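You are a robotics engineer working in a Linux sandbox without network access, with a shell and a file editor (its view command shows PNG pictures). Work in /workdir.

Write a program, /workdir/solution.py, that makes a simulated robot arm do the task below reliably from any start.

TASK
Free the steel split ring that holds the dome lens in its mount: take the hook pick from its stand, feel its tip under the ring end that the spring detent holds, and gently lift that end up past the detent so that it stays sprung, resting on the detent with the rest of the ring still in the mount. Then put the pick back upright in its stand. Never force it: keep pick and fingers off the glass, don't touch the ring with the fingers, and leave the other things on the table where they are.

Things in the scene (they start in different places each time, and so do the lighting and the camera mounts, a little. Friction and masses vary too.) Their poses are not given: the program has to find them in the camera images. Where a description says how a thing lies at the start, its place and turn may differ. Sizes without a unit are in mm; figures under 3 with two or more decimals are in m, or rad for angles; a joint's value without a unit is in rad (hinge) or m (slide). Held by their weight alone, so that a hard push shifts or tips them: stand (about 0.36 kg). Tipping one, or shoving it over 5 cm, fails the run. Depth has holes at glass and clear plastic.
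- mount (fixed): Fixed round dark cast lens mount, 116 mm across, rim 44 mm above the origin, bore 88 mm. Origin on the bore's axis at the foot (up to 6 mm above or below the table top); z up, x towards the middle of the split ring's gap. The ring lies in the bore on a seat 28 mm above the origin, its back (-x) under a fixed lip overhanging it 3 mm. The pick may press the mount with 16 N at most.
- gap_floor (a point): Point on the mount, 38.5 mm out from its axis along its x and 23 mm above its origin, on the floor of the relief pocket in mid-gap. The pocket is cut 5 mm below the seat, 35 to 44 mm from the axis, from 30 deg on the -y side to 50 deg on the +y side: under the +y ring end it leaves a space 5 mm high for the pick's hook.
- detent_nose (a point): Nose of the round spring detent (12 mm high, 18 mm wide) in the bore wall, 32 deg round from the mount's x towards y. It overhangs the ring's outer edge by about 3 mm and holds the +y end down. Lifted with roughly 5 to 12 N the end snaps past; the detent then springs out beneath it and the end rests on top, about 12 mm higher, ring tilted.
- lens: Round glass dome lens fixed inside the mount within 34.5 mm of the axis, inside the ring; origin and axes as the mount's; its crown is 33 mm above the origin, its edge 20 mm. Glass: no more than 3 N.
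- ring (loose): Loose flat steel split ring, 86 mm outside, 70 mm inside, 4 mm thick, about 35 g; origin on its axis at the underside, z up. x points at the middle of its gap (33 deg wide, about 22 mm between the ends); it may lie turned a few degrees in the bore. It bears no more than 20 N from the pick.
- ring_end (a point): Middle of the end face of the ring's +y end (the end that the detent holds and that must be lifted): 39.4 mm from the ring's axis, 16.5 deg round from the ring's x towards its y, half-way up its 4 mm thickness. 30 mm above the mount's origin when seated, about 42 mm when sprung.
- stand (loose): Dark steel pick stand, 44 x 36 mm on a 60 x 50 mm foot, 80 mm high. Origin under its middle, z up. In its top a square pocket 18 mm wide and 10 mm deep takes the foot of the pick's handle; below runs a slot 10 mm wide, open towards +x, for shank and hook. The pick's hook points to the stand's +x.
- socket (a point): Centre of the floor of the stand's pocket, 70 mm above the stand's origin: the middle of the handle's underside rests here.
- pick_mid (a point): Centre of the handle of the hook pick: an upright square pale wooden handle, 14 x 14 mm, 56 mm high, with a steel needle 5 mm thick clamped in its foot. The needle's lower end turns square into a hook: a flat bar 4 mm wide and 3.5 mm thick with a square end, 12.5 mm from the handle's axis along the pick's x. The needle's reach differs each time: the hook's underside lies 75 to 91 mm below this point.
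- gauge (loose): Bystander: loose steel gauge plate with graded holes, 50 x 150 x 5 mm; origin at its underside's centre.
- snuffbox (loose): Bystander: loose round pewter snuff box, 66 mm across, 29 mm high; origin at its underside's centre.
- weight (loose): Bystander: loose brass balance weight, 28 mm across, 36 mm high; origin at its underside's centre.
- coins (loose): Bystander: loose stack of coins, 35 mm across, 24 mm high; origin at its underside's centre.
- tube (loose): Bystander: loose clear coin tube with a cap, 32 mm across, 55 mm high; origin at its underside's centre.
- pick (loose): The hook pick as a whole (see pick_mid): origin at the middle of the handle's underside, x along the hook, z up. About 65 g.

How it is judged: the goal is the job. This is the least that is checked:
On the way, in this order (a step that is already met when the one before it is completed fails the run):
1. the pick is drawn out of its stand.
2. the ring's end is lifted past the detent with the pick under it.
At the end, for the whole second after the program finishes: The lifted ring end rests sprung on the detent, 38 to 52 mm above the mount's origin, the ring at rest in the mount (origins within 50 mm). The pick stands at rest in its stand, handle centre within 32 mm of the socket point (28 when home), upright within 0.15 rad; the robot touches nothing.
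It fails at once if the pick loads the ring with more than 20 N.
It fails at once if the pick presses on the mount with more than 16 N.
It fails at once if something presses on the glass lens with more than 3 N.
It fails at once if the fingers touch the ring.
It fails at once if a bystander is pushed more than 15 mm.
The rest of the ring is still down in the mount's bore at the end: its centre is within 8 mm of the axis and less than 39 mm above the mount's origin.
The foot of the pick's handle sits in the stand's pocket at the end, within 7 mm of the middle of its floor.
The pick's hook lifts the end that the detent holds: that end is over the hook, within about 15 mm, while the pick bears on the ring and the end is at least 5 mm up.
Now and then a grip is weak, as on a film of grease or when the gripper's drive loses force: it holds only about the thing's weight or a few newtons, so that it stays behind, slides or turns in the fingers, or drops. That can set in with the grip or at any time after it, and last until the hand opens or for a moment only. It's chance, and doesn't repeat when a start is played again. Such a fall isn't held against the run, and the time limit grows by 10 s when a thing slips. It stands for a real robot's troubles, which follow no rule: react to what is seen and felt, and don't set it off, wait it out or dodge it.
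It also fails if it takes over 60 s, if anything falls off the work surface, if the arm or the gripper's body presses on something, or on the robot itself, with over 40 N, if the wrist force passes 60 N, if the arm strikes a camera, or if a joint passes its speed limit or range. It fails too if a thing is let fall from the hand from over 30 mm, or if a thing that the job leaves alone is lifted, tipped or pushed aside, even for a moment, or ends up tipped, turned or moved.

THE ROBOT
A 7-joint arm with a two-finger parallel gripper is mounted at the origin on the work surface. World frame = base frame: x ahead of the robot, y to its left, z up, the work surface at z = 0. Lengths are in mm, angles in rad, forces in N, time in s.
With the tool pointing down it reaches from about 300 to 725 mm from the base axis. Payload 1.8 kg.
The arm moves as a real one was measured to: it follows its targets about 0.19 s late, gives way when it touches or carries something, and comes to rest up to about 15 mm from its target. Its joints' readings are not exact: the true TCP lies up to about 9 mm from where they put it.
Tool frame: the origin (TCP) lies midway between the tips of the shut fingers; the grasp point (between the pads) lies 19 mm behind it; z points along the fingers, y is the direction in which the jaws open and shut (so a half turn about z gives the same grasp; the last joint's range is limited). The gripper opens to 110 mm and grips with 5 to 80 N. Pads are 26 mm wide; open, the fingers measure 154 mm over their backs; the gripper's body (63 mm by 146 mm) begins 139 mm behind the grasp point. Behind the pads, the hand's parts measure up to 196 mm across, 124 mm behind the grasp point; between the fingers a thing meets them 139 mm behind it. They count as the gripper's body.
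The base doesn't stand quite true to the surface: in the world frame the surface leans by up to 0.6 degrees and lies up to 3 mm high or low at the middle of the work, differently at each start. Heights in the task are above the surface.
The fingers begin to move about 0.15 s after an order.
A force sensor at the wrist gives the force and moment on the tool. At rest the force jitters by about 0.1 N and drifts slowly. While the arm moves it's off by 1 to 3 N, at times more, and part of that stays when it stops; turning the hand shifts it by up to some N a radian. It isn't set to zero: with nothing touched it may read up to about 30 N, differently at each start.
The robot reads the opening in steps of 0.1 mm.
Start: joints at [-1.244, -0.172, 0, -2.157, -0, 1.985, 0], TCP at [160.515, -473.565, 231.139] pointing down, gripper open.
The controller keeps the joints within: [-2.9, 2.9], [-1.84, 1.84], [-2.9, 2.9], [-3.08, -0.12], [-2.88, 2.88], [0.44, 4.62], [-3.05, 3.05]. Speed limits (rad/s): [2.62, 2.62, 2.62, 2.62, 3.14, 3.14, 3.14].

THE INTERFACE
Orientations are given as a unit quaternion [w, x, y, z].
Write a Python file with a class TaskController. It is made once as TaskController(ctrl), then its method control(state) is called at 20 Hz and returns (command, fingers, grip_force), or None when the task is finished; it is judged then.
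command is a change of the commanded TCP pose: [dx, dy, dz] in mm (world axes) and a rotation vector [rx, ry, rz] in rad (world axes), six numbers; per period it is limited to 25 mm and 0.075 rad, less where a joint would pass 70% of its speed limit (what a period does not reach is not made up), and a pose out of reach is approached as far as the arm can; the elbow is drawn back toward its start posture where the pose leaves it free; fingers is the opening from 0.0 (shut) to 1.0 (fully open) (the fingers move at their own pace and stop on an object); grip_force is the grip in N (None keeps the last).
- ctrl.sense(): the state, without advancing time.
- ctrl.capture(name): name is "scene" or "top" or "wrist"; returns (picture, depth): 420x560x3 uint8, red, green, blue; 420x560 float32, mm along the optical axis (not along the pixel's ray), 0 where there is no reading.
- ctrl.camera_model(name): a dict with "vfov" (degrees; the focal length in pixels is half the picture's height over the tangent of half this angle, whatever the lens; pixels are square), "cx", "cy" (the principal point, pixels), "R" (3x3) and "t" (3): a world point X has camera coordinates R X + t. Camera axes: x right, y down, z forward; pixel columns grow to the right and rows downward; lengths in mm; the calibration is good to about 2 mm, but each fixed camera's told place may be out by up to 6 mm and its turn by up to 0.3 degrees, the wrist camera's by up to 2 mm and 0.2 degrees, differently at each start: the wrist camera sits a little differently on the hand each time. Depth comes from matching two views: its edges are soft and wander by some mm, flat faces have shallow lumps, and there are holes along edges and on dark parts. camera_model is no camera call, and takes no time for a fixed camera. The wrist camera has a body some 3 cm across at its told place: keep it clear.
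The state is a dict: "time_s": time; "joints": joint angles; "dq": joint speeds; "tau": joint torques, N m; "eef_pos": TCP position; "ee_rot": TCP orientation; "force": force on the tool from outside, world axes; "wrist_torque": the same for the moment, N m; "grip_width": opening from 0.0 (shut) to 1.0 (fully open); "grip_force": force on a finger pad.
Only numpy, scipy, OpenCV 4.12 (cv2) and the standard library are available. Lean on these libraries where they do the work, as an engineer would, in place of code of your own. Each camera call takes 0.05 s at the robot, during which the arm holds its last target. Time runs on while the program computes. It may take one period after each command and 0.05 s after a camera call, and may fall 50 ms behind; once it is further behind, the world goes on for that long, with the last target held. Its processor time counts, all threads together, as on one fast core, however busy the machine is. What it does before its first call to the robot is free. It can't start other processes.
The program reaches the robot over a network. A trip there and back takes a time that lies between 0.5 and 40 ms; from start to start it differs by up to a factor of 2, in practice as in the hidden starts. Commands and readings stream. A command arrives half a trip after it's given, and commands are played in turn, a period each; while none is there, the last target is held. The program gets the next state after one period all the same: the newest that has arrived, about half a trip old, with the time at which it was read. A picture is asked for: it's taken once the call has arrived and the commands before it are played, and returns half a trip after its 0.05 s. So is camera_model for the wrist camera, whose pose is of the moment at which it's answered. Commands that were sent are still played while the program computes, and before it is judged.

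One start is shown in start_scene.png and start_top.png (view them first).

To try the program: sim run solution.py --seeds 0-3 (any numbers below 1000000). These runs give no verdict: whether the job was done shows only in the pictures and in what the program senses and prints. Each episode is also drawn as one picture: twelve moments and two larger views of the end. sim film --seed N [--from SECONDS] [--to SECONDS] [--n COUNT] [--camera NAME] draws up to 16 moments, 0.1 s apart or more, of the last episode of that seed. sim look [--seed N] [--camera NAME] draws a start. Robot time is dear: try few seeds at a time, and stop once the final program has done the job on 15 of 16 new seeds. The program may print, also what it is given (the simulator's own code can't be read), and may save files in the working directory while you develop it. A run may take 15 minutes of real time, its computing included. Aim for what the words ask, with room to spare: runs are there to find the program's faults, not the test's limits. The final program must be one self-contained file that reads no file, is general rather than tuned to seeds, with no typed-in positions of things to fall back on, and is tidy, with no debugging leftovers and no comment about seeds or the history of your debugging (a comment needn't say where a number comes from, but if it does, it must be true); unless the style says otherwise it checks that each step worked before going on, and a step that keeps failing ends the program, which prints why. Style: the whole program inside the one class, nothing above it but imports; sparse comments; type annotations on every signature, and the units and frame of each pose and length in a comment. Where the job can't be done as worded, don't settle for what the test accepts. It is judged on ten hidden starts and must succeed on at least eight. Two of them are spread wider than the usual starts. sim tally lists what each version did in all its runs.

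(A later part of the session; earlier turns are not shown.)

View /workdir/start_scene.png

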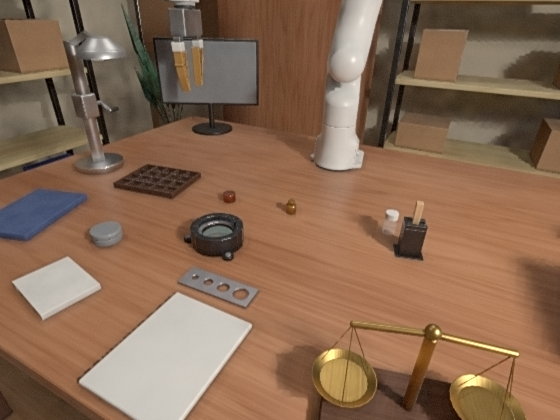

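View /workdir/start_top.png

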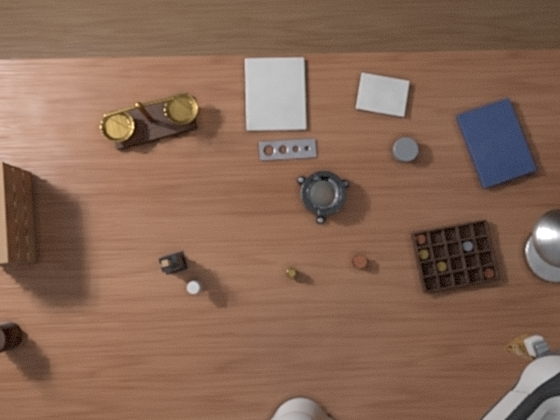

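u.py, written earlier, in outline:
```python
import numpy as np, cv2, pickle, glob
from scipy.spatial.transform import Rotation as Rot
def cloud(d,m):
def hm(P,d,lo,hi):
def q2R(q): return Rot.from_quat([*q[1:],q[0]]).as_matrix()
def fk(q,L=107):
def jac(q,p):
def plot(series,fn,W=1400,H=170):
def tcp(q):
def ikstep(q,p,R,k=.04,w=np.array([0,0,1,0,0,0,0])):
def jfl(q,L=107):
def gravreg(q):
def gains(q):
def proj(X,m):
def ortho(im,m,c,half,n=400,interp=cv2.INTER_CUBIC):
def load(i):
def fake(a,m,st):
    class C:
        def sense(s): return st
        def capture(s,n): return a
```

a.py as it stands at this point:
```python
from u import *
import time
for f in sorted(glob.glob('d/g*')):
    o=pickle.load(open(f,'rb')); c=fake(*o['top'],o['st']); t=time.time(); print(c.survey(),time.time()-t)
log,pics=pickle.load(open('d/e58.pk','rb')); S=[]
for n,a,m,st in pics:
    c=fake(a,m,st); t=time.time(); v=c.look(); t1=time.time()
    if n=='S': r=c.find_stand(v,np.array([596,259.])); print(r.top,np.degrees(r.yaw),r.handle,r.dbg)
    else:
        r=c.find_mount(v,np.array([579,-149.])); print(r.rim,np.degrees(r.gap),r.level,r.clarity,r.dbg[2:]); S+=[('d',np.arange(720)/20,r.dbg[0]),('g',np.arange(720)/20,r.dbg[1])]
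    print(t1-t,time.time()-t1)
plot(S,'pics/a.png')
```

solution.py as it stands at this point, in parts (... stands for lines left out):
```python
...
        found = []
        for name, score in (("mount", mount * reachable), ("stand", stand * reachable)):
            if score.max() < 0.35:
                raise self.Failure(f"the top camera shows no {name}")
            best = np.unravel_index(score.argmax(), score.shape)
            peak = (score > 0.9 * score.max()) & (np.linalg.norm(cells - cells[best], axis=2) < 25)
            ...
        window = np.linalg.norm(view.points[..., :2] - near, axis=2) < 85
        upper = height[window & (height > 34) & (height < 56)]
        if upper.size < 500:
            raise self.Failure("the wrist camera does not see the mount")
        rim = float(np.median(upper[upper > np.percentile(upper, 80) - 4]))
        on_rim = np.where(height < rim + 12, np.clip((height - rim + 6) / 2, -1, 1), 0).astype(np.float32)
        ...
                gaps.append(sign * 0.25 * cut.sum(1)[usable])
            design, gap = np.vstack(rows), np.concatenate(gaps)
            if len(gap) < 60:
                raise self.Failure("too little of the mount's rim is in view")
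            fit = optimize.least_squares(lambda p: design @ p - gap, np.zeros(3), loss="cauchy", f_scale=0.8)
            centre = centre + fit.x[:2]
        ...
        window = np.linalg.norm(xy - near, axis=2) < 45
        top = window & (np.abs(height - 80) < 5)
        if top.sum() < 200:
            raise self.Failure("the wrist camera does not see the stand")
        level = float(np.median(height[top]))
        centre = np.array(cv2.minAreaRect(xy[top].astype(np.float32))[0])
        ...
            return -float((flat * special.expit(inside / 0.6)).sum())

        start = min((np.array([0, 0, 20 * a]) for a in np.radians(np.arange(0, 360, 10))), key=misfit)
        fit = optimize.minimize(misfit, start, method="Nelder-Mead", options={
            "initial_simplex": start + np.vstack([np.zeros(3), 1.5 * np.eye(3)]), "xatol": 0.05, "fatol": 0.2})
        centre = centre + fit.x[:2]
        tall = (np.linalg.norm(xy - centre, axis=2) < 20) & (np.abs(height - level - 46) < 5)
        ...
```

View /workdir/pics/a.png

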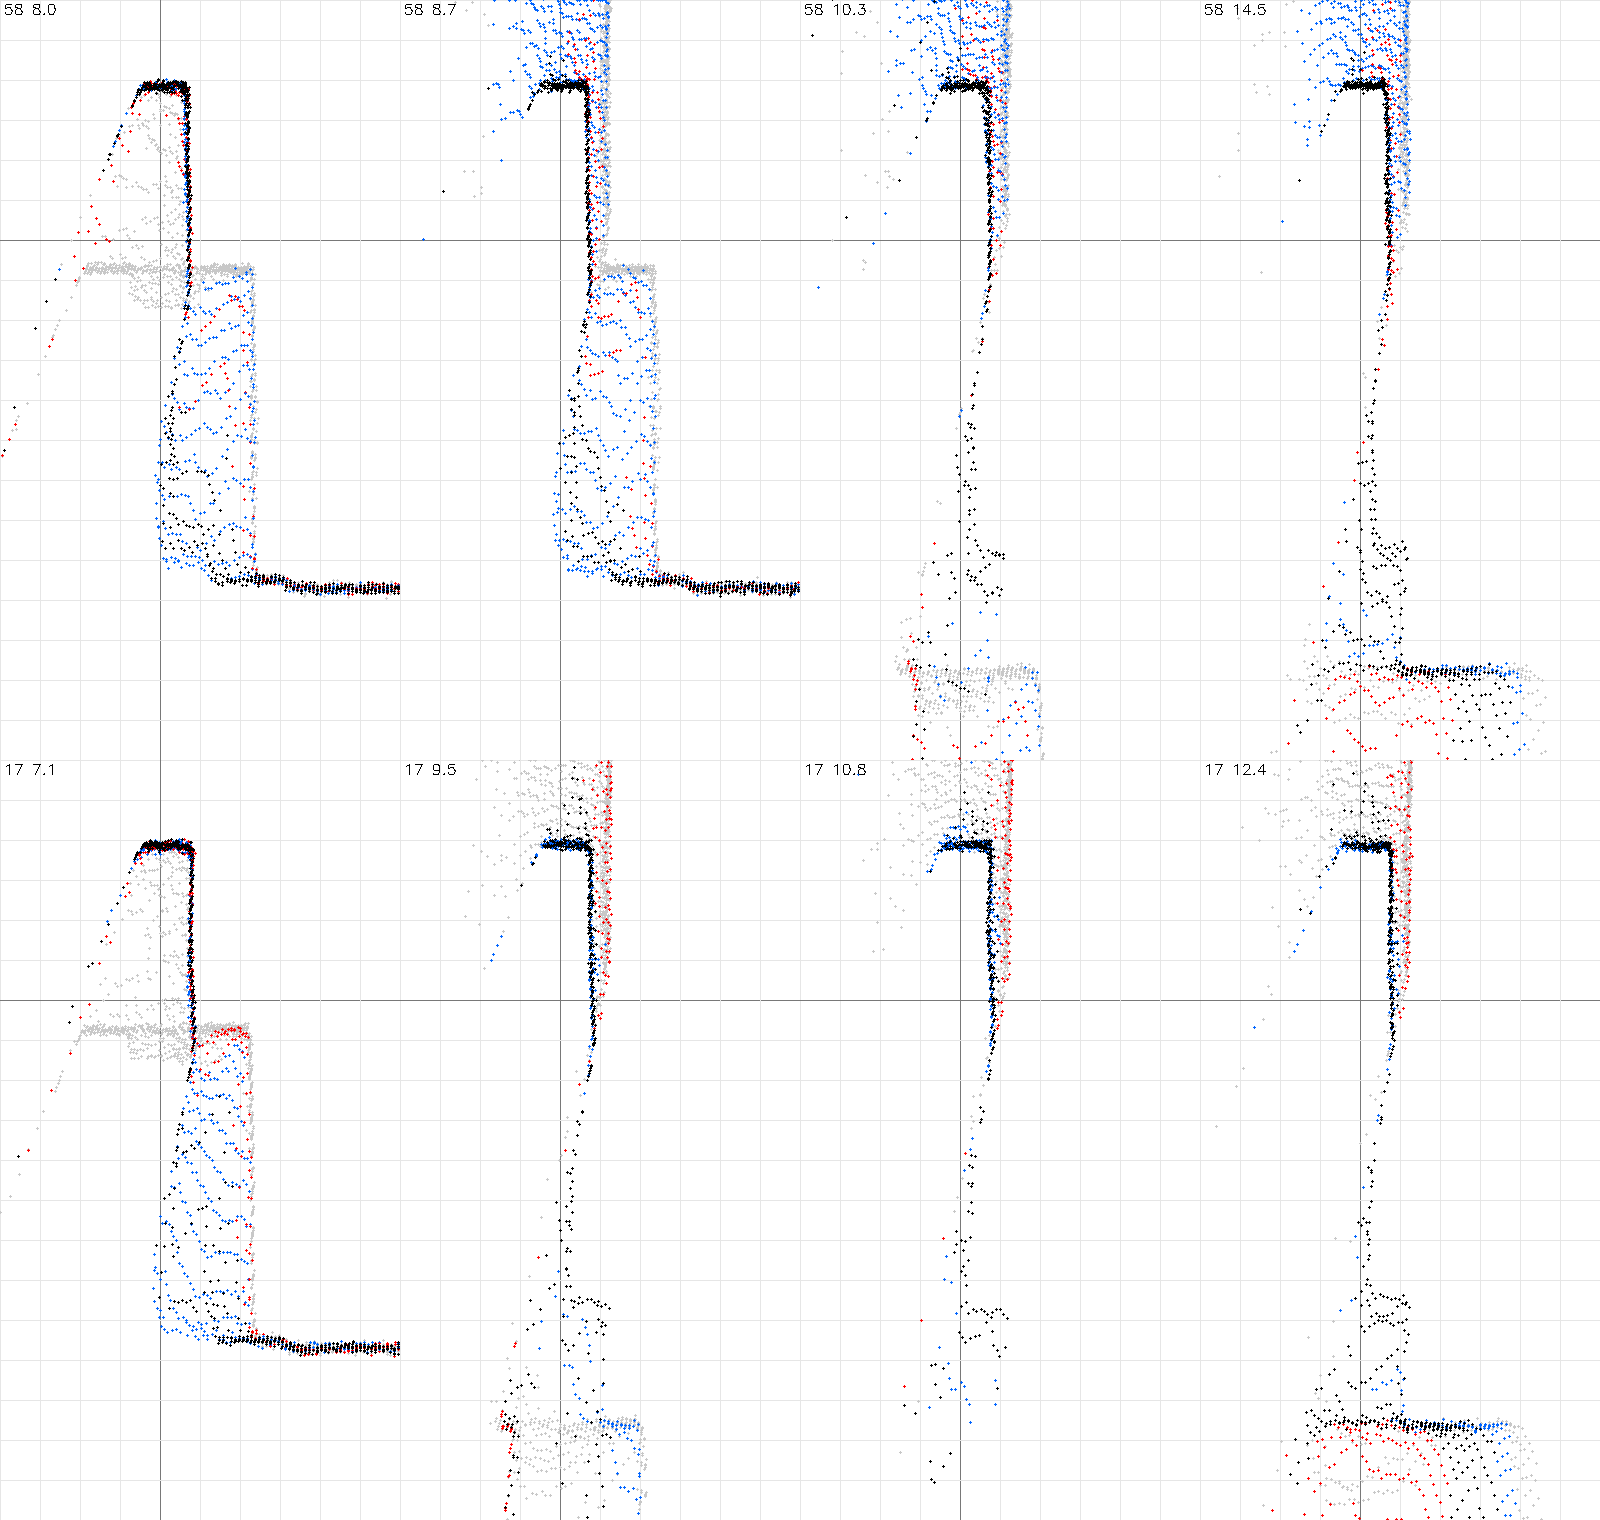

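```bash
cd /workdir; cat > solution.py <<'E'
from collections import deque
from types import SimpleNamespace
from typing import Any, Generator

import cv2
import numpy as np
from scipy import optimize, special
from scipy.spatial.transform import Rotation


class TaskController:
    """Springs the split ring with the hook pick, then puts the pick back in its stand.

    Lengths are in mm, angles in rad, forces in N, and points in the world frame, unless noted.
    A hand pose is (TCP position, yaw of the tool's x about world z, lean from straight down as a
    world rotation vector). The pick is held with its hook along the tool's x, facing the camera.
    Steps are generators that yield once per control period.
    """

    DT = 0.05  # s
    UP = np.array([0.0, 0.0, 1.0])

    # Arm: modified DH rows (a mm, d mm, twist in quarter turns), then a model of its impedance (SI units).
    LINKS = ((0, 333, 0), (0, 0, -1), (0, 316, 1), (82.5, 0, 1), (-82.5, 384, -1), (0, 0, 1), (88, 0, 1))
    FLANGE = 107.0  # mm along the last axis
    K_TASK = np.diag([400.0] * 3 + [15.0] * 3)
    D_TASK = np.diag([37.0] * 3 + [2.0] * 3)
    K_JOINT = np.diag([40.0, 30, 50, 25, 35, 25, 10])
    D_JOINT = np.diag([4.0, 6, 5, 5, 3, 2, 1])
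    FRICTION = np.array([0.28, 0.9, 0.25, 0.72, 0.7, 0.68, 0.3])  # N m fed forward per joint

    GRIP, TIGHT_GRIP = 45.0, 80.0  # N
    GRASP_DEPTH = 38.0  # mm from the handle's top down to the TCP
    HANDLE = 56.0  # mm, the handle's height

    # Places for the hook's middle: radii in mm from the mount's axis, heights in mm from its rim.
    RIM_RADIUS, GAP_RADIUS, LIFT_RADIUS = 51.0, 38.5, 37.5
    FLOOR = -21.0
    UNDER_END = np.radians(17.3)  # rad round the mount from mid-gap

    class Failure(Exception):
        """The job cannot go on."""

    class Retry(Exception):
        """A step missed, and may be tried again."""

    class Slip(Exception):
        """The grip is weak or the pick has moved in it."""

    def __init__(self, ctrl: Any) -> None:
        self.ctrl = ctrl
        self.read(ctrl.sense())
        x_axis = self.rot.apply([1.0, 0.0, 0.0])
        self.goal, self.yaw, self.lean = self.pos.copy(), float(np.arctan2(x_axis[1], x_axis[0])), np.zeros(3)
        self.goals = deque([(self.goal, self.attitude(self.yaw, self.lean))] * 3, maxlen=3)
        self.sent = (self.pos.copy(), self.rot)  # the commanded TCP pose
        self.bias = np.zeros(6)  # integral term: m and rad, world axes
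        self.elbow_rate = np.zeros(7)  # rad/s
        self.push = np.zeros(3)  # N fed forward at the TCP, world axes
        self.yielding = np.zeros(3)  # unit world direction in which the integral term rests, or zero
        self.forces = deque([self.force], maxlen=4)
        self.opening, self.grip = 1.0, self.GRIP
        # Tool frame as the wrist camera sees it, mm: the jaws' mid-plane, the handle's top, the needle's foot.
        self.jaw_y, self.top, self.heel = 0.0, np.zeros(3), np.zeros(3)
        self.handle = np.zeros(3)  # the last result of find_handle that was acted on
        self.reach = None  # mm from the handle's top to the hook's underside, once felt
        self.sprung = False
        self.job = self.run()

    def control(self, state: dict) -> tuple[np.ndarray, float, float] | None:
        self.read(state)
        self.forces.append(self.force)
        try:
            next(self.job)
        except StopIteration:
            return None
        except self.Failure as reason:
            self.say(f"stopped: {reason}")
            return None
        return self.servo(), self.opening, self.grip

    def read(self, state: dict) -> None:
        self.state = state
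        self.pos = np.array(state["eef_pos"], float)
        self.rot = Rotation.from_quat(np.roll(state["ee_rot"], -1))
        self.force = np.array(state["force"], float)

    def say(self, text: str) -> None:
        print(f"{self.state['time_s']:.1f} s: {text}")

    # ---- Arm

    @staticmethod
    def attitude(yaw: float, lean: np.ndarray) -> Rotation:
        return Rotation.from_rotvec(lean) * Rotation.from_euler("xz", [np.pi, yaw])

    @staticmethod
    def heading(angle: float | np.ndarray) -> np.ndarray:
        return np.stack([np.cos(angle), np.sin(angle)], -1)

    @staticmethod
    def twist(end: tuple[np.ndarray, Rotation], start: tuple[np.ndarray, Rotation]) -> np.ndarray:
        """Change of pose in m and rad, world axes."""
        return np.r_[(end[0] - start[0]) / 1e3, (end[1] * start[1].inv()).as_rotvec()]

    def jacobians(self) -> tuple[np.ndarray, np.ndarray]:
        """At the TCP and at the flange; m and rad, world axes."""
        frame, axes, origins = np.eye(4), [], []
        for (a, d, twist), q in zip(self.LINKS, self.state["joints"]):
            ca, sa, c, s = 1 - abs(twist), twist, np.cos(q), np.sin(q)
            frame = frame @ [[c, -s, 0, a], [s * ca, c * ca, -sa, -d * sa], [s * sa, c * sa, ca, d * ca], [0, 0, 0, 1]]
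            axes.append(frame[:3, 2])
            origins.append(frame[:3, 3])
        axes, origins = np.array(axes), np.array(origins)
        tcp, flange = (np.vstack([np.cross(axes, point - origins).T / 1e3, axes.T])
                       for point in (self.pos, origins[-1] + self.FLANGE * axes[-1]))
        return tcp, flange

    def servo(self) -> np.ndarray:
        """The command that keeps the soft, sticky arm on the goal: PI control with friction feed-forward."""
        jac, flange = self.jacobians()
        inverse = np.linalg.pinv(jac)
        stiffness = flange.T @ self.K_TASK @ flange + self.K_JOINT
        damping = flange.T @ self.D_TASK @ flange + self.D_JOINT
        goal, here = (self.goal.copy(), self.attitude(self.yaw, self.lean)), (self.pos, self.rot)
        rate = inverse @ self.twist(goal, self.goals[-1]) / self.DT
        self.goals.append(goal)
        moving = inverse @ jac @ self.state["dq"]
        self.elbow_rate += 0.3 * (self.state["dq"] - moving - self.elbow_rate)
        error = inverse @ self.twist(goal, here) - 0.13 * moving
        calm = np.exp(-(max(np.abs(rate).max(), np.abs(moving).max()) / 0.06) ** 2)
        drift = jac @ np.clip(inverse @ self.twist(self.goals[0], here), -0.009, 0.009)
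        drift[:3] -= self.yielding * (self.yielding @ drift[:3])
        limit = np.repeat([0.02, 0.06], 3)
        self.bias = np.clip(self.bias + 2.5 * self.DT * calm * drift, -limit, limit)
        wanted = rate + error / 0.27 + self.elbow_rate
        torque = self.FRICTION * np.tanh(wanted / 0.005) + 0.5 * (1 + calm) * damping @ rate + jac[:3].T @ self.push
        offset = self.bias + jac @ (0.45 * calm * error + np.linalg.solve(stiffness, torque))
        step = self.twist((goal[0] + 1e3 * offset[:3], Rotation.from_rotvec(offset[3:]) * goal[1]), self.sent)
        step /= max(1.0, np.linalg.norm(step[:3]) / 0.024, np.linalg.norm(step[3:]) / 0.073,
                    np.abs(inverse @ step).max() / 0.075)
        step[:3] *= 1e3
        self.sent = (self.sent[0] + step[:3], Rotation.from_rotvec(step[3:]) * self.sent[1])
        return step

    def wait(self, seconds: float) -> Generator:
        for _ in range(round(seconds / self.DT)):
            yield

    def settle(self, tolerance: float = 0.8, timeout: float = 1.0) -> Generator:
        """Waits, for timeout s at most, until the TCP stays within tolerance mm of the goal."""
        good = 0
        for _ in range(round(timeout / self.DT)):
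            error = self.twist((self.goal, self.attitude(self.yaw, self.lean)), (self.pos, self.rot))
            near = 1e3 * np.linalg.norm(error[:3]) < tolerance and np.linalg.norm(error[3:]) < 0.008 * tolerance
            good = good + 1 if near else 0
            if good >= 3:
                return
            yield

    def move(self, target: np.ndarray, yaw: float | None = None, lean: np.ndarray | None = None,
             speed: float = 400.0) -> Generator:
        """Moves to a hand pose at up to speed mm/s, swinging round the base rather than across it."""
        start, end = (np.r_[np.hypot(*p[:2]), np.arctan2(p[1], p[0]), p[2], y, n] for p, y, n in (
            (self.goal, self.yaw, self.lean),
            (target, self.yaw if yaw is None else yaw, self.lean if lean is None else lean)))
        span = end - start
        length = np.linalg.norm([span[0], span[1] * max(start[0], end[0]), span[2]])
        seconds = max(length / speed, abs(span[3]) / 1.35, abs(span[3] - span[1]) / 1.35,
                      np.linalg.norm(span[4:]) / 0.6)
        ramp = np.clip(np.sqrt(length) / 15, 0.25, 0.6)
        profile = np.convolve(np.ones(int(np.ceil(max(seconds, ramp) / self.DT))),
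                              np.hanning(round(ramp / self.DT) + 2)[1:-1])
        for share in np.cumsum(profile) / profile.sum():
            now = start + share * span
            self.goal, self.yaw, self.lean = np.r_[now[0] * self.heading(now[1]), now[2]], now[3], now[4:]
            yield

    def feel(self, direction: np.ndarray, distance: float, speed: float, limit: float) -> Generator:
        """Moves straight for distance mm at speed mm/s; stops and returns True when resisted by limit N."""
        start, zero = self.goal.copy(), np.mean(self.forces, 0)
        travel, count = 0.0, 0
        while count < 6:
            travel = min(distance, travel + min(speed * self.DT, 0.25 + 0.5 * travel))
            count += travel == distance
            self.goal = start + travel * direction
            yield
            if -(self.force - zero) @ direction > limit:
                self.goal = self.goal + direction * ((self.pos - self.goal) @ direction)
                self.goals.extend([(self.goal.copy(), self.goals[-1][1])] * 3)
                return True
        return False

    def wrist_yaw(self, yaw: float, place: np.ndarray) -> float:
        """The same heading, unwound into the last joint's range at that place."""
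        bearing = np.arctan2(place[1], place[0])
        turn = (yaw - bearing + np.pi) % (2 * np.pi) - np.pi
        if abs(turn) > 2.95:
            raise self.Failure("the wrist cannot turn that far")
        return float(bearing + turn)

    def hover(self, place: np.ndarray, height: float, yaw: float, behind: float) -> Generator:
        """Parks the TCP at a world height, behind mm short of a place, for the camera to look at it."""
        spot = place[:2] - behind * self.heading(yaw) - 18 * self.heading(yaw - np.pi / 2)
        yield from self.move(np.r_[spot, height], self.wrist_yaw(yaw, spot))
        yield from self.settle(2.5, 0.6)

    # ---- Vision

    def look(self, name: str = "wrist") -> SimpleNamespace:
        """A picture with, per pixel, its world point and its height above the table's plane (NaN in holes)."""
        picture, depth = self.ctrl.capture(name)
        model = self.ctrl.camera_model(name)
        self.read(self.ctrl.sense())
        rows, cols = np.indices(depth.shape, np.float32)
        focal = depth.shape[0] / 2 / np.tan(np.radians(model["vfov"]) / 2)
        rot, shift = np.array(model["R"]), np.array(model["t"])
        rays = np.dstack([(cols - model["cx"]) / focal, (rows - model["cy"]) / focal, np.ones_like(rows)])
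        points = (rays * np.where(depth > 0, depth, np.nan)[..., None] - shift) @ rot
        low = points[::6, ::6].reshape(-1, 3)
        low = low[np.abs(low[:, 2]) < 30]
        design, plane = np.c_[low[:, :2], np.ones(len(low))], np.array([0.0, 0.0, np.median(low[:, 2])])
        for band in (10, 6, 4, 3, 2.5):
            inside = np.abs(design @ plane - low[:, 2]) < band
            plane = np.linalg.lstsq(design[inside], low[inside, 2], rcond=None)[0]
        height = (points[..., 2] - points[..., :2] @ plane[:2] - plane[2]).astype(np.float32)
        lean = np.array([plane[1], -plane[0], 0.0])
        tool = self.rot.as_matrix()
        return SimpleNamespace(picture=picture, points=points, height=height, plane=plane, rot=rot, shift=shift,
                               focal=focal, centre=(model["cx"], model["cy"]), lean=lean,
                               up=Rotation.from_rotvec(lean).apply(self.UP), tcp=self.pos, tool=tool,
                               in_tool=(points - self.pos) @ tool, eye=(-rot.T @ shift - self.pos) @ tool)

    @staticmethod
    def above(view: SimpleNamespace, xy: np.ndarray, height: float) -> np.ndarray:
        """World points at a height above the table."""
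        return np.concatenate([xy, (xy @ view.plane[:2] + view.plane[2] + height)[..., None]], -1)

    @staticmethod
    def sample(view: SimpleNamespace, image: np.ndarray, points: np.ndarray) -> np.ndarray:
        """An image's values where a 2-D array of world points appears in it."""
        seen = points @ view.rot.T + view.shift
        pixels = (seen[..., :2] / seen[..., 2:] * view.focal + view.centre).astype(np.float32)
        return cv2.remap(image, pixels, None, cv2.INTER_LINEAR, borderMode=cv2.BORDER_REPLICATE)

    @staticmethod
    def grid(half: float, cell: float) -> np.ndarray:
        ticks = cell * np.arange(-round(half / cell), round(half / cell) + 1)
        return np.dstack(np.meshgrid(ticks, ticks, indexing="ij"))

    def survey(self) -> tuple[np.ndarray, np.ndarray]:
        """Rough world xy of the mount and of the stand, by their shapes in the top camera's depth."""
        view = self.look("top")
        cells = self.grid(800, 4)[200:]
        radius = np.linalg.norm(self.grid(80, 4), axis=2)
        reachable = np.abs(np.linalg.norm(cells, axis=2) - 515) < 245

        def share(mask: np.ndarray, level: float, inner: float, outer: float) -> np.ndarray:
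            kernel = ((radius >= inner) & (radius <= outer)).astype(np.float32)
            flat = self.sample(view, mask.astype(np.float32), self.above(view, cells, level))
            return cv2.filter2D(flat, -1, kernel / kernel.sum())

        height = view.height
        mount = (share((height > 25) & (height < 60), 44, 44, 55) * share(np.isnan(height), 30, 0, 28)
                 * share(height < 25, 44, 68, 80))
        stand = (share((height > 62) & (height < 140), 80, 0, 18) * share(~(height > 62), 80, 40, 70) ** 2
                 * (0.3 + np.minimum(0.7, 7 * share((height > 92) & (height < 140), 110, 0, 18))))
        found = []
        for name, score in (("mount", mount * reachable), ("stand", stand * reachable)):
            if score.max() < 0.25:
                raise self.Failure(f"the top camera shows no {name}")
            best = np.unravel_index(score.argmax(), score.shape)
            found.append(cells[(score > 0.9 * score.max()) & (np.linalg.norm(cells - cells[best], axis=2) < 25)].mean(0))
        return found[0], found[1]

    def find_mount(self, view: SimpleNamespace, near: np.ndarray) -> SimpleNamespace:
        """The centre of the mount's rim (world), and that rim's height above the table as level."""
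        height = view.height
        upper = height[(np.linalg.norm(view.points[..., :2] - near[:2], axis=2) < 70) & (height > 34) & (height < 56)]
        if upper.size < 500:
            raise self.Retry("the wrist camera does not see the mount")
        level = float(np.median(upper[upper > np.percentile(upper, 75) - 4]))
        on_rim = np.where(height < level + 12, np.clip((height - level + 6) / 2, -1, 1), 0).astype(np.float32)
        radius = np.linalg.norm(self.grid(66, 1), axis=2)
        kernel = np.select([(radius > 44) & (radius < 58), (radius > 37) & (radius < 65)], [1, -1]).astype(np.float32)
        cells = near[:2] + self.grid(90, 1)
        score = cv2.matchTemplate(self.sample(view, on_rim, self.above(view, cells, level)), kernel, cv2.TM_CCORR)
        centre = cells[66:, 66:][np.unravel_index(score.argmax(), score.shape)]

        spokes = self.heading(np.radians(np.arange(0, 360, 3.0)))
        for _ in range(2):
            rows, offsets = [], []
            for edge, sign in ((58.0, 1), (44.0, -1)):
                radii = edge + sign * np.arange(-4, 4.1, 0.5)
                cut = self.sample(view, on_rim, self.above(view, centre + spokes[:, None] * radii[:, None], level))
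                usable = (cut[:, 0] > 0.8) & (cut[:, -1] < -0.8)
                rows.append(np.c_[spokes, np.full(len(spokes), sign)][usable])
                offsets.append(sign * 0.25 * cut.sum(1)[usable])
            design, offset = np.vstack(rows), np.concatenate(offsets)
            if len(offset) < 50:
                raise self.Retry("too little of the mount's rim is in view")
            fit = optimize.least_squares(lambda p: design @ p - offset, np.zeros(3), loss="cauchy", f_scale=0.8)
            centre = centre + fit.x[:2]
        return SimpleNamespace(rim=self.above(view, centre, level), level=level, lean=view.lean, up=view.up)

    def ring_track(self, view: SimpleNamespace, mount: SimpleNamespace, angles: np.ndarray,
                   height: float) -> tuple[np.ndarray, np.ndarray]:
        """Height from the rim, and brightness, along the ring's circle at about that height from the rim."""
        band = mount.rim[:2] + self.heading(angles)[:, None] * np.arange(36.5, 40.1, 0.5)[:, None]
        band = self.above(view, band, mount.level + height)
        heights = np.ma.median(np.ma.masked_invalid(self.sample(view, view.height, band)), 1) - mount.level
        return heights.filled(np.nan), self.sample(view, view.picture, band).mean((1, 2))

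    def find_gap(self, view: SimpleNamespace, mount: SimpleNamespace) -> float:
        """World heading of the middle of the ring's gap: found in depth, sharpened by the ends' edges."""
        angles = np.radians(np.arange(0, 360, 0.5))
        heights, grey = self.ring_track(view, mount, angles, -12)
        low = np.nan_to_num(np.clip((-heights - 12) / 9, 0, 1), nan=0.5)
        window = np.convolve(np.r_[low[-33:], low, low[:33]], np.ones(67) / 67, "valid")
        if window.max() < 0.6:
            raise self.Retry("the ring's gap is not to be seen")
        around = window.argmax() + np.arange(-42, 43)
        middle = np.average(around, weights=np.maximum(low.take(around, mode="wrap") - 0.25, 0))
        rise = sum(np.log((np.roll(grey, -k) + 10) / (np.roll(grey, k) + 10)) for k in (1, 2, 3, 4))
        tries = round(middle) + np.arange(-5, 6)
        contrast = rise.take(tries + 33, mode="wrap") - rise.take(tries - 33, mode="wrap")
        print('gap', middle / 2, tries[contrast.argmax()] / 2, contrast.max(), window.max())  # DEV
        return float(np.radians(0.5 * tries[(contrast - 0.03 * (tries - middle) ** 2).argmax()]))

    def end_height(self, view: SimpleNamespace, mount: SimpleNamespace, gap: float) -> float:
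        """Height from the rim of the top of the ring just past the detent: -12 when seated, about -1 sprung."""
        heights, _ = self.ring_track(view, mount, gap + np.radians(np.arange(25.0, 70.0)), -5)
        return float(np.nanmedian(heights))

    def find_stand(self, view: SimpleNamespace, near: np.ndarray) -> SimpleNamespace:
        """The middle of the stand's top (world), its yaw, and the top of the handle if that stands in it."""
        height, xy = view.height, view.points[..., :2]
        top = (np.linalg.norm(xy - near[:2], axis=2) < 45) & (np.abs(height - 80) < 5)
        if top.sum() < 200:
            raise self.Failure("the wrist camera does not see the stand")
        level = float(np.median(height[top]))
        centre = np.array(cv2.minAreaRect(xy[top].astype(np.float32))[0])
        cells = self.grid(36, 1)
        solid = np.where(height < level + 5, np.clip((height - level + 6) / 3, -1, 1), 0).astype(np.float32)
        flat = self.sample(view, solid, self.above(view, centre + cells, level))

        def misfit(pose: np.ndarray) -> float:
            """pose is a shift in mm and the yaw as an arc in mm at 20 mm from the middle."""
            shifted, yaw = cells - pose[:2], pose[2] / 20
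            x, y = shifted @ self.heading(yaw), np.abs(shifted @ self.heading(yaw + np.pi / 2))
            inside = np.minimum.reduce([22 - np.abs(x), 18 - y, np.maximum(y - 5, -x), np.maximum(np.abs(x), y) - 9])
            return -float((flat * special.expit(inside / 0.6)).sum())

        start = min((np.array([0, 0, 20 * a]) for a in np.radians(np.arange(0, 360, 10))), key=misfit)
        pose = optimize.minimize(misfit, start, method="Nelder-Mead", options={
            "initial_simplex": start + np.vstack([np.zeros(3), 1.5 * np.eye(3)]), "xatol": 0.05, "fatol": 0.2}).x
        centre = centre + pose[:2]
        tall = (np.linalg.norm(xy - centre, axis=2) < 24) & (np.abs(height - level - 50) < 12)
        tall &= view.in_tool[..., 2] > 3
        handle = None
        if tall.sum() > 60:
            handle = view.points[tall & (height > np.percentile(height[tall], 80) - 4)].mean(0)
        return SimpleNamespace(top=self.above(view, centre, level), yaw=pose[2] / 20, handle=handle,
                               lean=view.lean, up=view.up)

    @staticmethod
    def find_jaws(view: SimpleNamespace) -> float:
        """Tool y of the plane midway between the open fingers' inner faces."""
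        x, y, z = np.moveaxis(view.in_tool, 2, 0)
        faces = y[(np.abs(x) < 8) & (z > -50) & (z < -5) & (np.abs(y) < 62)]
        return float(np.median(faces[faces > 0]) + np.median(faces[faces < 0])) / 2

    def find_handle(self, view: SimpleNamespace) -> np.ndarray | None:
        """Tool x and z of the middle of the held handle's top, and its tilt about the tool's y."""
        x, y, z = np.moveaxis(view.in_tool, 2, 0)
        between = (np.abs(y - self.jaw_y) < 2.5) & (np.abs(x) < 30) & (z > -70) & (z < 45)
        x, z = x[between], z[between]
        if len(x) < 60:
            return None

        def distance(pose: np.ndarray, every: int = 1) -> np.ndarray:
            """Of each point from the handle's top or front face, whichever is nearer."""
            dx, dz, tilt = x[::every] - pose[..., 0:1], z[::every] - pose[..., 1:2], pose[..., 2:3]
            across, along = dx * np.cos(tilt) - dz * np.sin(tilt), dx * np.sin(tilt) + dz * np.cos(tilt)
            return np.minimum(np.hypot(along, np.maximum(np.abs(across) - 7, 0)),
                              np.hypot(across - 7, np.maximum(np.abs(along - 22) - 22, 0)))

        poses = np.mgrid[-8:9:2, -58:1:2, -0.24:0.25:0.08].reshape(3, -1).T
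        start = poses[np.minimum(distance(poses, 1 + len(x) // 90), 2.5).sum(1).argmin()]
        fit = optimize.least_squares(distance, start, loss="cauchy", f_scale=0.6, x_scale=[1, 1, 0.03])
        return fit.x if (fit.fun < 1.5).sum() > 60 else None

    def find_hook(self, view: SimpleNamespace) -> None:
        """Corrects the heel by the outline of the hook's top face, in colour and in depth."""
        cell = 0.25
        cells = self.heel[:2] + [8, 0] + self.grid(12, cell)  # tool xy
        face = np.dstack([cells, np.full(cells.shape[:2], self.heel[2] - 3.5)]) @ view.tool.T + view.tcp
        below = np.nan_to_num(view.in_tool[..., 2] - self.heel[2], nan=15).astype(np.float32)
        image = np.dstack([view.picture.astype(np.float32), 2 * np.clip(below, 0, 25)])
        flat = self.sample(view, image, face)
        x, y = np.moveaxis(self.grid(12, cell), 2, 0)

        def edge(along: np.ndarray, across: np.ndarray) -> np.ndarray:
            kernel = (along * across * np.exp(-across ** 2 / 1.0)).astype(np.float32)
            return np.linalg.norm(cv2.filter2D(flat, -1, kernel / np.abs(kernel).sum()), axis=2)

        sides = [edge(np.abs(x) < 4, y - side) for side in (-2, 2)]
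        score = np.sqrt(sides[0] * sides[1]) * (edge(np.abs(y) < 1.5, x - 4.5) + 3) ** 0.7
        score *= (np.abs(x) < 7) * np.exp(-(y / 4) ** 2)
        best = np.unravel_index(score.argmax(), score.shape)
        print('hook', x[best], y[best], score.max())  # DEV
        self.heel = self.heel + [x[best], y[best], 0]
        if self.reach is None:
            bar = self.sample(view, below, face[best[0] - 12:best[0] + 12, best[1] - 4:best[1] + 5])
            self.set_heel_depth(view, self.heel[2] + np.clip(np.percentile(bar, 15) + 1, -9, 9))

    def set_heel_depth(self, view: SimpleNamespace, depth: float) -> None:
        """Slides the heel along the camera's line of sight to the hook, to that tool z."""
        sight = self.heel + [10, 0, -3.5] - view.eye
        self.heel = self.heel + sight * (depth - self.heel[2]) / sight[2]

    # ---- The pick in the hand

    def gripping(self) -> bool:
        return self.state["grip_width"] * 110 > 7

    def track_pick(self, view: SimpleNamespace) -> bool:
        """Follows the pick if it has moved in the fingers, and tells whether it had."""
        handle = self.find_handle(view) if self.gripping() else None
        if handle is None:
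            raise self.Slip("the pick has left the fingers")
        change = handle - self.handle
        print('  track %.1f' % self.state['time_s'], change * [1, 1, 57], round(self.state['grip_force']))  # DEV
        if np.hypot(*change[:2]) < 1.5 and abs(change[2]) < 0.025:
            return False
        top = np.array([handle[0], self.jaw_y, handle[1]])
        self.heel = top + Rotation.from_euler("y", change[2]).apply(self.heel - self.top)
        self.top, self.handle, self.grip = top, handle, self.TIGHT_GRIP
        return True

    def checked_look(self) -> SimpleNamespace:
        view = self.look()
        if self.track_pick(view):
            raise self.Slip("the pick has moved in the fingers")
        if self.state["grip_force"] < 0.5 * self.GRIP:
            self.grip = self.TIGHT_GRIP
            raise self.Slip("the grip has gone weak")
        return view

    def holding_at(self, held: np.ndarray, point: np.ndarray, yaw: float, lean: np.ndarray) -> tuple:
        """The hand pose that brings a tool-frame point to a world point, with the pick upright."""
        axis = self.heel - self.top
        yaw = self.wrist_yaw(yaw, point)
        lean = lean - np.arctan2(axis[0], axis[2]) * np.r_[self.heading(yaw - np.pi / 2), 0]
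        return point - self.attitude(yaw, lean).apply(held), yaw, lean

    def hook_at(self, mount: SimpleNamespace, angle: float, radius: float, height: float) -> tuple:
        """The hand pose that lays the hook along the ring's circle at a world heading from the mount's axis."""
        point = mount.rim + Rotation.from_rotvec(mount.lean).apply(np.r_[radius * self.heading(angle), height])
        return self.holding_at(self.heel + [5, 0, 0], point, angle + np.pi / 2, mount.lean)

    def hook_place(self, mount: SimpleNamespace, gap: float) -> tuple[float, float]:
        """The hook's angle round the mount from mid-gap, and its height from the rim."""
        offset = self.pos + self.rot.apply(self.heel + [5, 0, 0]) - mount.rim
        angle = np.arctan2(offset[:2] @ self.heading(gap + np.pi / 2), offset[:2] @ self.heading(gap))
        return float(angle), float(offset @ mount.up)

    # ---- The job

    def run(self) -> Generator:
        mount_xy, stand_xy = self.survey()
        yield from self.hover(stand_xy, 175, np.arctan2(stand_xy[1], stand_xy[0]) + np.pi / 2, 50)
        stand = self.find_stand(self.look(), stand_xy)
        for _ in range(4):
            stand = yield from self.grasp(stand)
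            try:
                yield from self.draw(stand)
            except self.Slip as reason:
                self.say(f"{reason}: setting it down again")
                if self.gripping():
                    yield from self.lower(stand)
                stand = yield from self.release(stand)
                continue
            try:
                yield from self.spring_ring(mount_xy)
            except self.Slip as reason:
                self.say(f"{reason}: taking it back to the stand")
            stand = yield from self.put_back(stand)
            if self.sprung:
                self.say("done: the ring is sprung and the pick is home")
                return
        raise self.Failure("the pick keeps slipping")

    def grasp(self, stand: SimpleNamespace) -> Generator:
        for _ in range(3):
            if stand.handle is None:
                raise self.Failure("the pick is not in its stand")
            self.opening, self.grip = 0.55, self.GRIP
            yield from self.move(stand.handle + 15 * stand.up, self.wrist_yaw(stand.yaw, stand.top), stand.lean)
            yield from self.settle(2.0, 0.5)
            view = self.look()
            stand, self.jaw_y = self.find_stand(view, stand.top), self.find_jaws(view)
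            if stand.handle is None:
                continue
            yaw = self.wrist_yaw(stand.yaw, stand.top)
            self.top = np.array([0, self.jaw_y, -self.GRASP_DEPTH])
            yield from self.move(stand.handle - self.attitude(yaw, stand.lean).apply(self.top), yaw, stand.lean, 120)
            yield from self.settle(1.0)
            self.opening = 0.0
            yield from self.wait(0.5)
            handle = self.find_handle(self.look()) if self.gripping() else None
            print('grasp', self.jaw_y, handle, stand.top, np.degrees(stand.yaw), stand.handle - stand.top)  # DEV
            if handle is not None:
                self.handle, self.top = handle, np.array([handle[0], self.jaw_y, handle[1]])
                self.heel = self.top + Rotation.from_euler("y", handle[2]).apply([0, 0, self.reach or 111.0])
                return stand
            self.say("the fingers missed the handle")
            stand = yield from self.release(stand)
        raise self.Failure("the handle cannot be grasped")

    def draw(self, stand: SimpleNamespace) -> Generator:
        for lift in (25, 75):
            yield from self.move(self.goal + lift * stand.up, speed=130)
            yield from self.wait(0.15)
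            self.checked_look()

    def spring_ring(self, near: np.ndarray) -> Generator:
        height = self.goal[2]  # world z of the TCP that clears the stand
        for _ in range(3):
            try:
                yield from self.hover(near, height, self.yaw, 75)
                view = self.checked_look()
                mount = self.find_mount(view, near)
                near, gap = mount.rim, self.find_gap(view, mount)
                self.find_hook(view)
                mount = yield from self.gauge_hook(mount, gap)
                try:
                    yield from self.lift_end(mount, gap)
                except (self.Retry, self.Slip):
                    yield from self.leave(mount, gap)
                    raise
                yield from self.leave(mount, gap)
                if self.sprung:
                    return
                raise self.Retry("the ring's end has not stayed up")
            except self.Retry as reason:
                self.say(str(reason))
                if self.sprung:
                    return
        raise self.Failure("the ring's end cannot be lifted")

    def gauge_hook(self, mount: SimpleNamespace, gap: float) -> Generator:
        """Touches the hook down on the rim to learn how far the needle reaches."""
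        if self.reach is not None:
            return mount
        yield from self.move(*self.hook_at(mount, gap, self.RIM_RADIUS, 25))
        yield from self.move(*self.hook_at(mount, gap, self.RIM_RADIUS, 7))
        yield from self.settle(1.5, 0.5)
        touched = yield from self.feel(-mount.up, 18, 12, 1.2)
        yield from self.wait(0.15)
        view = self.checked_look()
        if not touched:
            raise self.Retry("the hook did not meet the rim")
        mount = self.find_mount(view, mount.rim)
        print('touch', self.hook_place(mount, gap)[1], self.heel)  # DEV
        self.set_heel_depth(view, self.heel[2] + self.hook_place(mount, gap)[1])
        self.reach = float(np.linalg.norm(self.heel - self.top))
        return mount

    def lift_end(self, mount: SimpleNamespace, gap: float) -> Generator:
        pass
E
python3 - <<'E'
s=open('/workdir/solution.py').read()
s=s[:s.index('    def spring_ring')]+'''    def spring_ring(self, near: np.ndarray) -> Generator:
        height = self.goal[2]  # world z of the TCP that clears the stand
        for _ in range(3):
            try:
                yield from self.hover(near, height, self.yaw, 75)
                view = self.checked_look()
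                mount = self.find_mount(view, near)
                near, gap = mount.rim, self.find_gap(view, mount)
                self.find_hook(view)
                mount = yield from self.line_up(mount, gap)
                try:
                    floor = yield from self.reach_under(mount, gap)
                    yield from self.lift_end(mount, gap, floor)
                except (self.Retry, self.Slip):
                    yield from self.withdraw(mount, gap)
                    raise
                yield from self.withdraw(mount, gap)
                if not self.sprung:
                    raise self.Retry("the ring's end has not stayed up")
            except self.Retry as reason:
                self.say(str(reason))
            if self.sprung:
                return
            self.checked_look()
            yield from self.move(np.r_[self.goal[:2], height])
        raise self.Failure("the ring's end cannot be lifted")

    def line_up(self, mount: SimpleNamespace, gap: float) -> Generator:
        """Gauges the needle's reach by touching the rim, then brings the hook over the gap."""
        yield from self.move(*self.hook_at(mount, gap, self.RIM_RADIUS, 20))
        yield from self.move(*self.hook_at(mount, gap, self.RIM_RADIUS, 8 if self.reach is None else 4))
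        yield from self.settle(1.5, 0.5)
        touched = yield from self.feel(-mount.up, 18, 12, 1.2)
        yield from self.wait(0.15)
        view = self.checked_look()
        if not touched:
            raise self.Retry("the hook did not meet the rim")
        mount = self.find_mount(view, mount.rim)
        height = self.hook_place(mount, gap)[1]
        print('touch', height, self.heel, mount.rim)  # DEV
        if abs(height) > 7:
            raise self.Retry("the hook stopped well off the rim")
        self.set_heel_depth(view, self.heel[2] + height)
        self.reach = float(np.linalg.norm(self.heel - self.top))
        yield from self.move(self.goal + 4 * mount.up)
        yield from self.move(*self.hook_at(mount, gap, self.GAP_RADIUS, 3))
        yield from self.settle()
        return mount

    def slide(self, mount: SimpleNamespace, gap: float, end: float, height: float, limit: float) -> Generator:
        """Runs the hook round the mount to end rad from mid-gap, until resisted by limit N; returns its angle."""
        start, zero = self.hook_place(mount, gap)[0], np.mean(self.forces, 0)
        for angle in np.r_[np.linspace(start, end, 2 + int(abs(end - start) / 0.012)), [end] * 5]:
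            radius = np.interp(angle, [0, self.UNDER_END], [self.GAP_RADIUS, self.LIFT_RADIUS])
            self.goal, self.yaw, self.lean = self.hook_at(mount, gap + angle, radius, height)
            yield
            if np.sign(start - end) * (self.force - zero)[:2] @ self.heading(gap + angle + np.pi / 2) > limit:
                angle = self.hook_place(mount, gap)[0] + 0.03 * np.sign(start - end)
                self.goal, self.yaw, self.lean = self.hook_at(mount, gap + angle, radius, height)
                yield from self.wait(0.3)
                break
        return float(angle)

    def reach_under(self, mount: SimpleNamespace, gap: float) -> Generator:
        """Feels down to the pocket's floor and along it under the ring's end; returns the floor's height."""
        touched = yield from self.feel(-mount.up, self.hook_place(mount, gap)[1] - self.FLOOR + 2.5, 13, 1.2)
        yield from self.wait(0.15)
        self.checked_look()
        floor = self.hook_place(mount, gap)[1]
        print('floor', floor)  # DEV
        if not touched or abs(floor - self.FLOOR) > 2:
            raise self.Retry("the hook did not land on the pocket's floor")
        self.yielding = mount.up
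        angle = yield from self.slide(mount, gap, self.UNDER_END, floor, 2.5)
        self.checked_look()
        if angle < 0.65 * self.UNDER_END:
            raise self.Retry("the hook did not get under the ring's end")
        return floor

    def lift_end(self, mount: SimpleNamespace, gap: float, floor: float) -> Generator:
        """Pulls up with a slowly growing force until the end gives, then carries it clear of the detent."""
        start, zero, pull, rise = self.goal.copy(), np.mean(self.forces, 0), 0.0, 0.0
        while rise < 7:
            if -(self.force - zero) @ mount.up > 15 or pull > 17:
                raise self.Retry("the ring's end does not give")
            last, rise = rise, self.hook_place(mount, gap)[1] - floor
            pull += 0.3 * np.clip(1 - (rise - last) / 0.7, -2, 1)
            self.goal, self.push = start + (rise + 1) * mount.up, pull * mount.up
            yield
        self.push, self.yielding = np.zeros(3), np.zeros(3)
        self.goal = start + 12 * mount.up
        self.goals.extend([(self.goal.copy(), self.goals[-1][1])] * 3)
        yield from self.wait(0.3)
        yield from self.feel(mount.up, 4.5, 12, 4)
        print('top', pull, self.hook_place(mount, gap)[1] - floor)  # DEV

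    def withdraw(self, mount: SimpleNamespace, gap: float) -> Generator:
        """Takes the hook out by way of the gap, and looks whether the end rests on the detent."""
        self.push, self.yielding = np.zeros(3), np.zeros(3)
        self.goal = self.goal + mount.up * ((self.pos - self.goal) @ mount.up)
        view = self.look()
        self.sprung = self.end_height(view, mount, gap) > -6
        self.track_pick(view)
        for _ in range(3):
            angle, height = self.hook_place(mount, gap)
            if angle > 0.04:
                height = self.FLOOR + (9 if self.sprung else 1)
                yield from self.move(*self.hook_at(mount, gap + angle, self.LIFT_RADIUS, height))
                yield from self.slide(mount, gap, 0.0, height, 4)
                if self.track_pick(self.look()):
                    continue
            caught = yield from self.feel(mount.up, max(5.0, 18 - height), 45, 3.5)
            view = self.look()
            self.track_pick(view)
            if not caught and self.hook_place(mount, gap)[1] > 8:
                self.sprung = self.end_height(view, mount, gap) > -6
                print('end', self.end_height(view, mount, gap))  # DEV
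                return
        raise self.Failure("the hook is caught in the mount")

    def put_back(self, stand: SimpleNamespace) -> Generator:
        if not self.gripping():
            raise self.Failure("the pick was dropped")
        for _ in range(3):
            height = stand.top[2] + 22 + self.heel[2]  # world z of the TCP
            if self.goal[2] < height - 10:
                yield from self.move(np.r_[self.goal[:2], height])
            yield from self.hover(stand.top, height, stand.yaw, 50)
            view = self.look()
            stand = self.find_stand(view, stand.top)
            self.track_pick(view)
            self.find_hook(view)
            yield from self.move(*self.holding_at(self.heel, stand.top + 12 * stand.up, stand.yaw, stand.lean))
            yield from self.settle()
            if (yield from self.lower(stand)):
                return (yield from self.release(stand))
            self.say("the pick did not go into its pocket")
        raise self.Failure("the pick cannot be seated in its stand")

    def lower(self, stand: SimpleNamespace) -> Generator:
        """Lowers the pick until it rests, and tells whether its foot is on the pocket's floor."""
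        def to_go() -> float:
            return float((self.pos + self.rot.apply(self.top) - stand.top) @ stand.up) - self.HANDLE + 10

        if to_go() < 8 or not (yield from self.feel(-stand.up, to_go() - 6, 45, 3.5)):
            yield from self.feel(-stand.up, max(to_go(), 0) + 4, 15, 1.5)
        yield from self.wait(0.1)
        self.track_pick(self.look())
        print('seat', to_go())  # DEV
        return to_go() < 3.5

    def release(self, stand: SimpleNamespace) -> Generator:
        self.opening = 0.55
        yield from self.wait(0.4)
        clear = stand.top[2] + 65 - self.goal[2]
        yield from self.move(self.goal + max(clear, 0) * stand.up, speed=150)
        yield from self.wait(0.15)
        stand = self.find_stand(self.look(), stand.top)
        print('released', stand.top, None if stand.handle is None else stand.handle - stand.top)  # DEV
        return stand
'''
open('/workdir/solution.py','w').write(s)
E
cat > a.py <<'E'
from u import *
import time
for i in (58,17):
    L,S=load(i); c=fake(*S[2][1:4]); jy=c.find_jaws(c.look()); print('jaw',jy)
    for k in range(4,len(S)):
        c=fake(*S[k][1:4]); c.jaw_y=jy; t=time.time(); v=c.look(); h=c.find_handle(v); t1=time.time()
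        c.top=np.array([h[0],jy,h[1]]); c.heel=c.top+Rot.from_euler('y',h[2]).apply([0,0,111.])
        if k in(5,6,7,15): c.find_hook(v)
        print(k,h*[1,1,57],c.heel,round(t1-t,3),round(time.time()-t1,3))
        if k==6: m=c.find_mount(v,fake(*S[0][1:4]).survey()[0]); print(np.degrees(c.find_gap(v,m)))
E
export OMP_NUM_THREADS=1 OPENBLAS_NUM_THREADS=1; python3 a.py
```

```text
jaw -0.4980310340473313
4 [ -0.327 -38.538   0.745] [ 1.125 -0.498 72.452] 0.017 0.0
hook 1.25 -0.25 2851.4705
5 [  0.039 -38.376   0.702] [ 1.257 -1.208 79.812] 0.018 0.015
hook 3.25 0.0 2594.9258
6 [  0.434 -38.643  -0.408] [ 1.146 -1.066 81.354] 0.013 0.013
gap 335.5017267508197 333.0 5.380504227857781 0.9283175270751143
333.5
hook 0.75 -0.25 1478.9019
7 [ -0.444 -38.522   0.843] [ 0.85  -1.104 78.037] 0.013 0.013
8 [  0.085 -38.61    0.571] [ 1.197 -0.498 72.384] 0.017 0.0
9 [  0.267 -38.599  -0.493] [-0.692 -0.498 72.397] 0.012 0.0
10 [ -0.178 -38.673   1.227] [ 2.212 -0.498 72.302] 0.012 0.0
11 [  0.183 -38.457  -0.1  ] [-0.013 -0.498 72.543] 0.012 0.0
12 [  0.151 -38.403  -0.169] [-0.178 -0.498 72.597] 0.012 0.0
13 [ -0.222 -38.6     1.384] [ 2.473 -0.498 72.367] 0.014 0.0
14 [ -0.446 -38.588   0.983] [ 1.468 -0.498 72.396] 0.013 0.0
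hook 2.0 0.0 1996.7932
15 [ -0.202 -38.565   0.2  ] [ 0.999 -0.88  78.498] 0.012 0.014
jaw -2.4020108969510403
4 [  0.128 -38.618   1.267] [ 2.595 -2.402 72.354] 0.015 0.0
hook -0.25 0.5 1441.5734
5 [  0.27  -38.673   1.118] [ 1.278 -2.221 76.996] 0.015 0.014
hook 0.0 0.25 1175.3845
6 [  0.219 -38.629   1.026] [ 0.7   -2.684 80.096] 0.014 0.013
gap 25.287725174553945 24.0 2.4817938213475 0.8999192947969704
24.5
hook 0.75 0.25 1706.4396
7 [  0.59  -38.584   0.227] [ 1.037 -2.411 76.183] 0.014 0.014
8 [  0.754 -38.631   0.13 ] [ 1.007 -2.402 72.369] 0.017 0.0
9 [  0.892 -38.636  -0.023] [ 0.846 -2.402 72.364] 0.014 0.0
10 [  0.29  -38.481   0.454] [ 1.174 -2.402 72.516] 0.014 0.0
11 [  0.802 -38.527  -0.017] [ 0.77  -2.402 72.473] 0.013 0.0
12 [  0.645 -38.417   0.306] [ 1.241 -2.402 72.581] 0.013 0.0
13 [  0.25  -38.521   0.739] [ 1.69  -2.402 72.47 ] 0.012 0.0
14 [  0.253 -38.428   1.541] [ 3.253 -2.402 72.531] 0.014 0.0
hook -1.5 0.5 1390.6362
15 [  0.622 -38.525   1.431] [ 1.298 -2.112 75.534] 0.013 0.014
```

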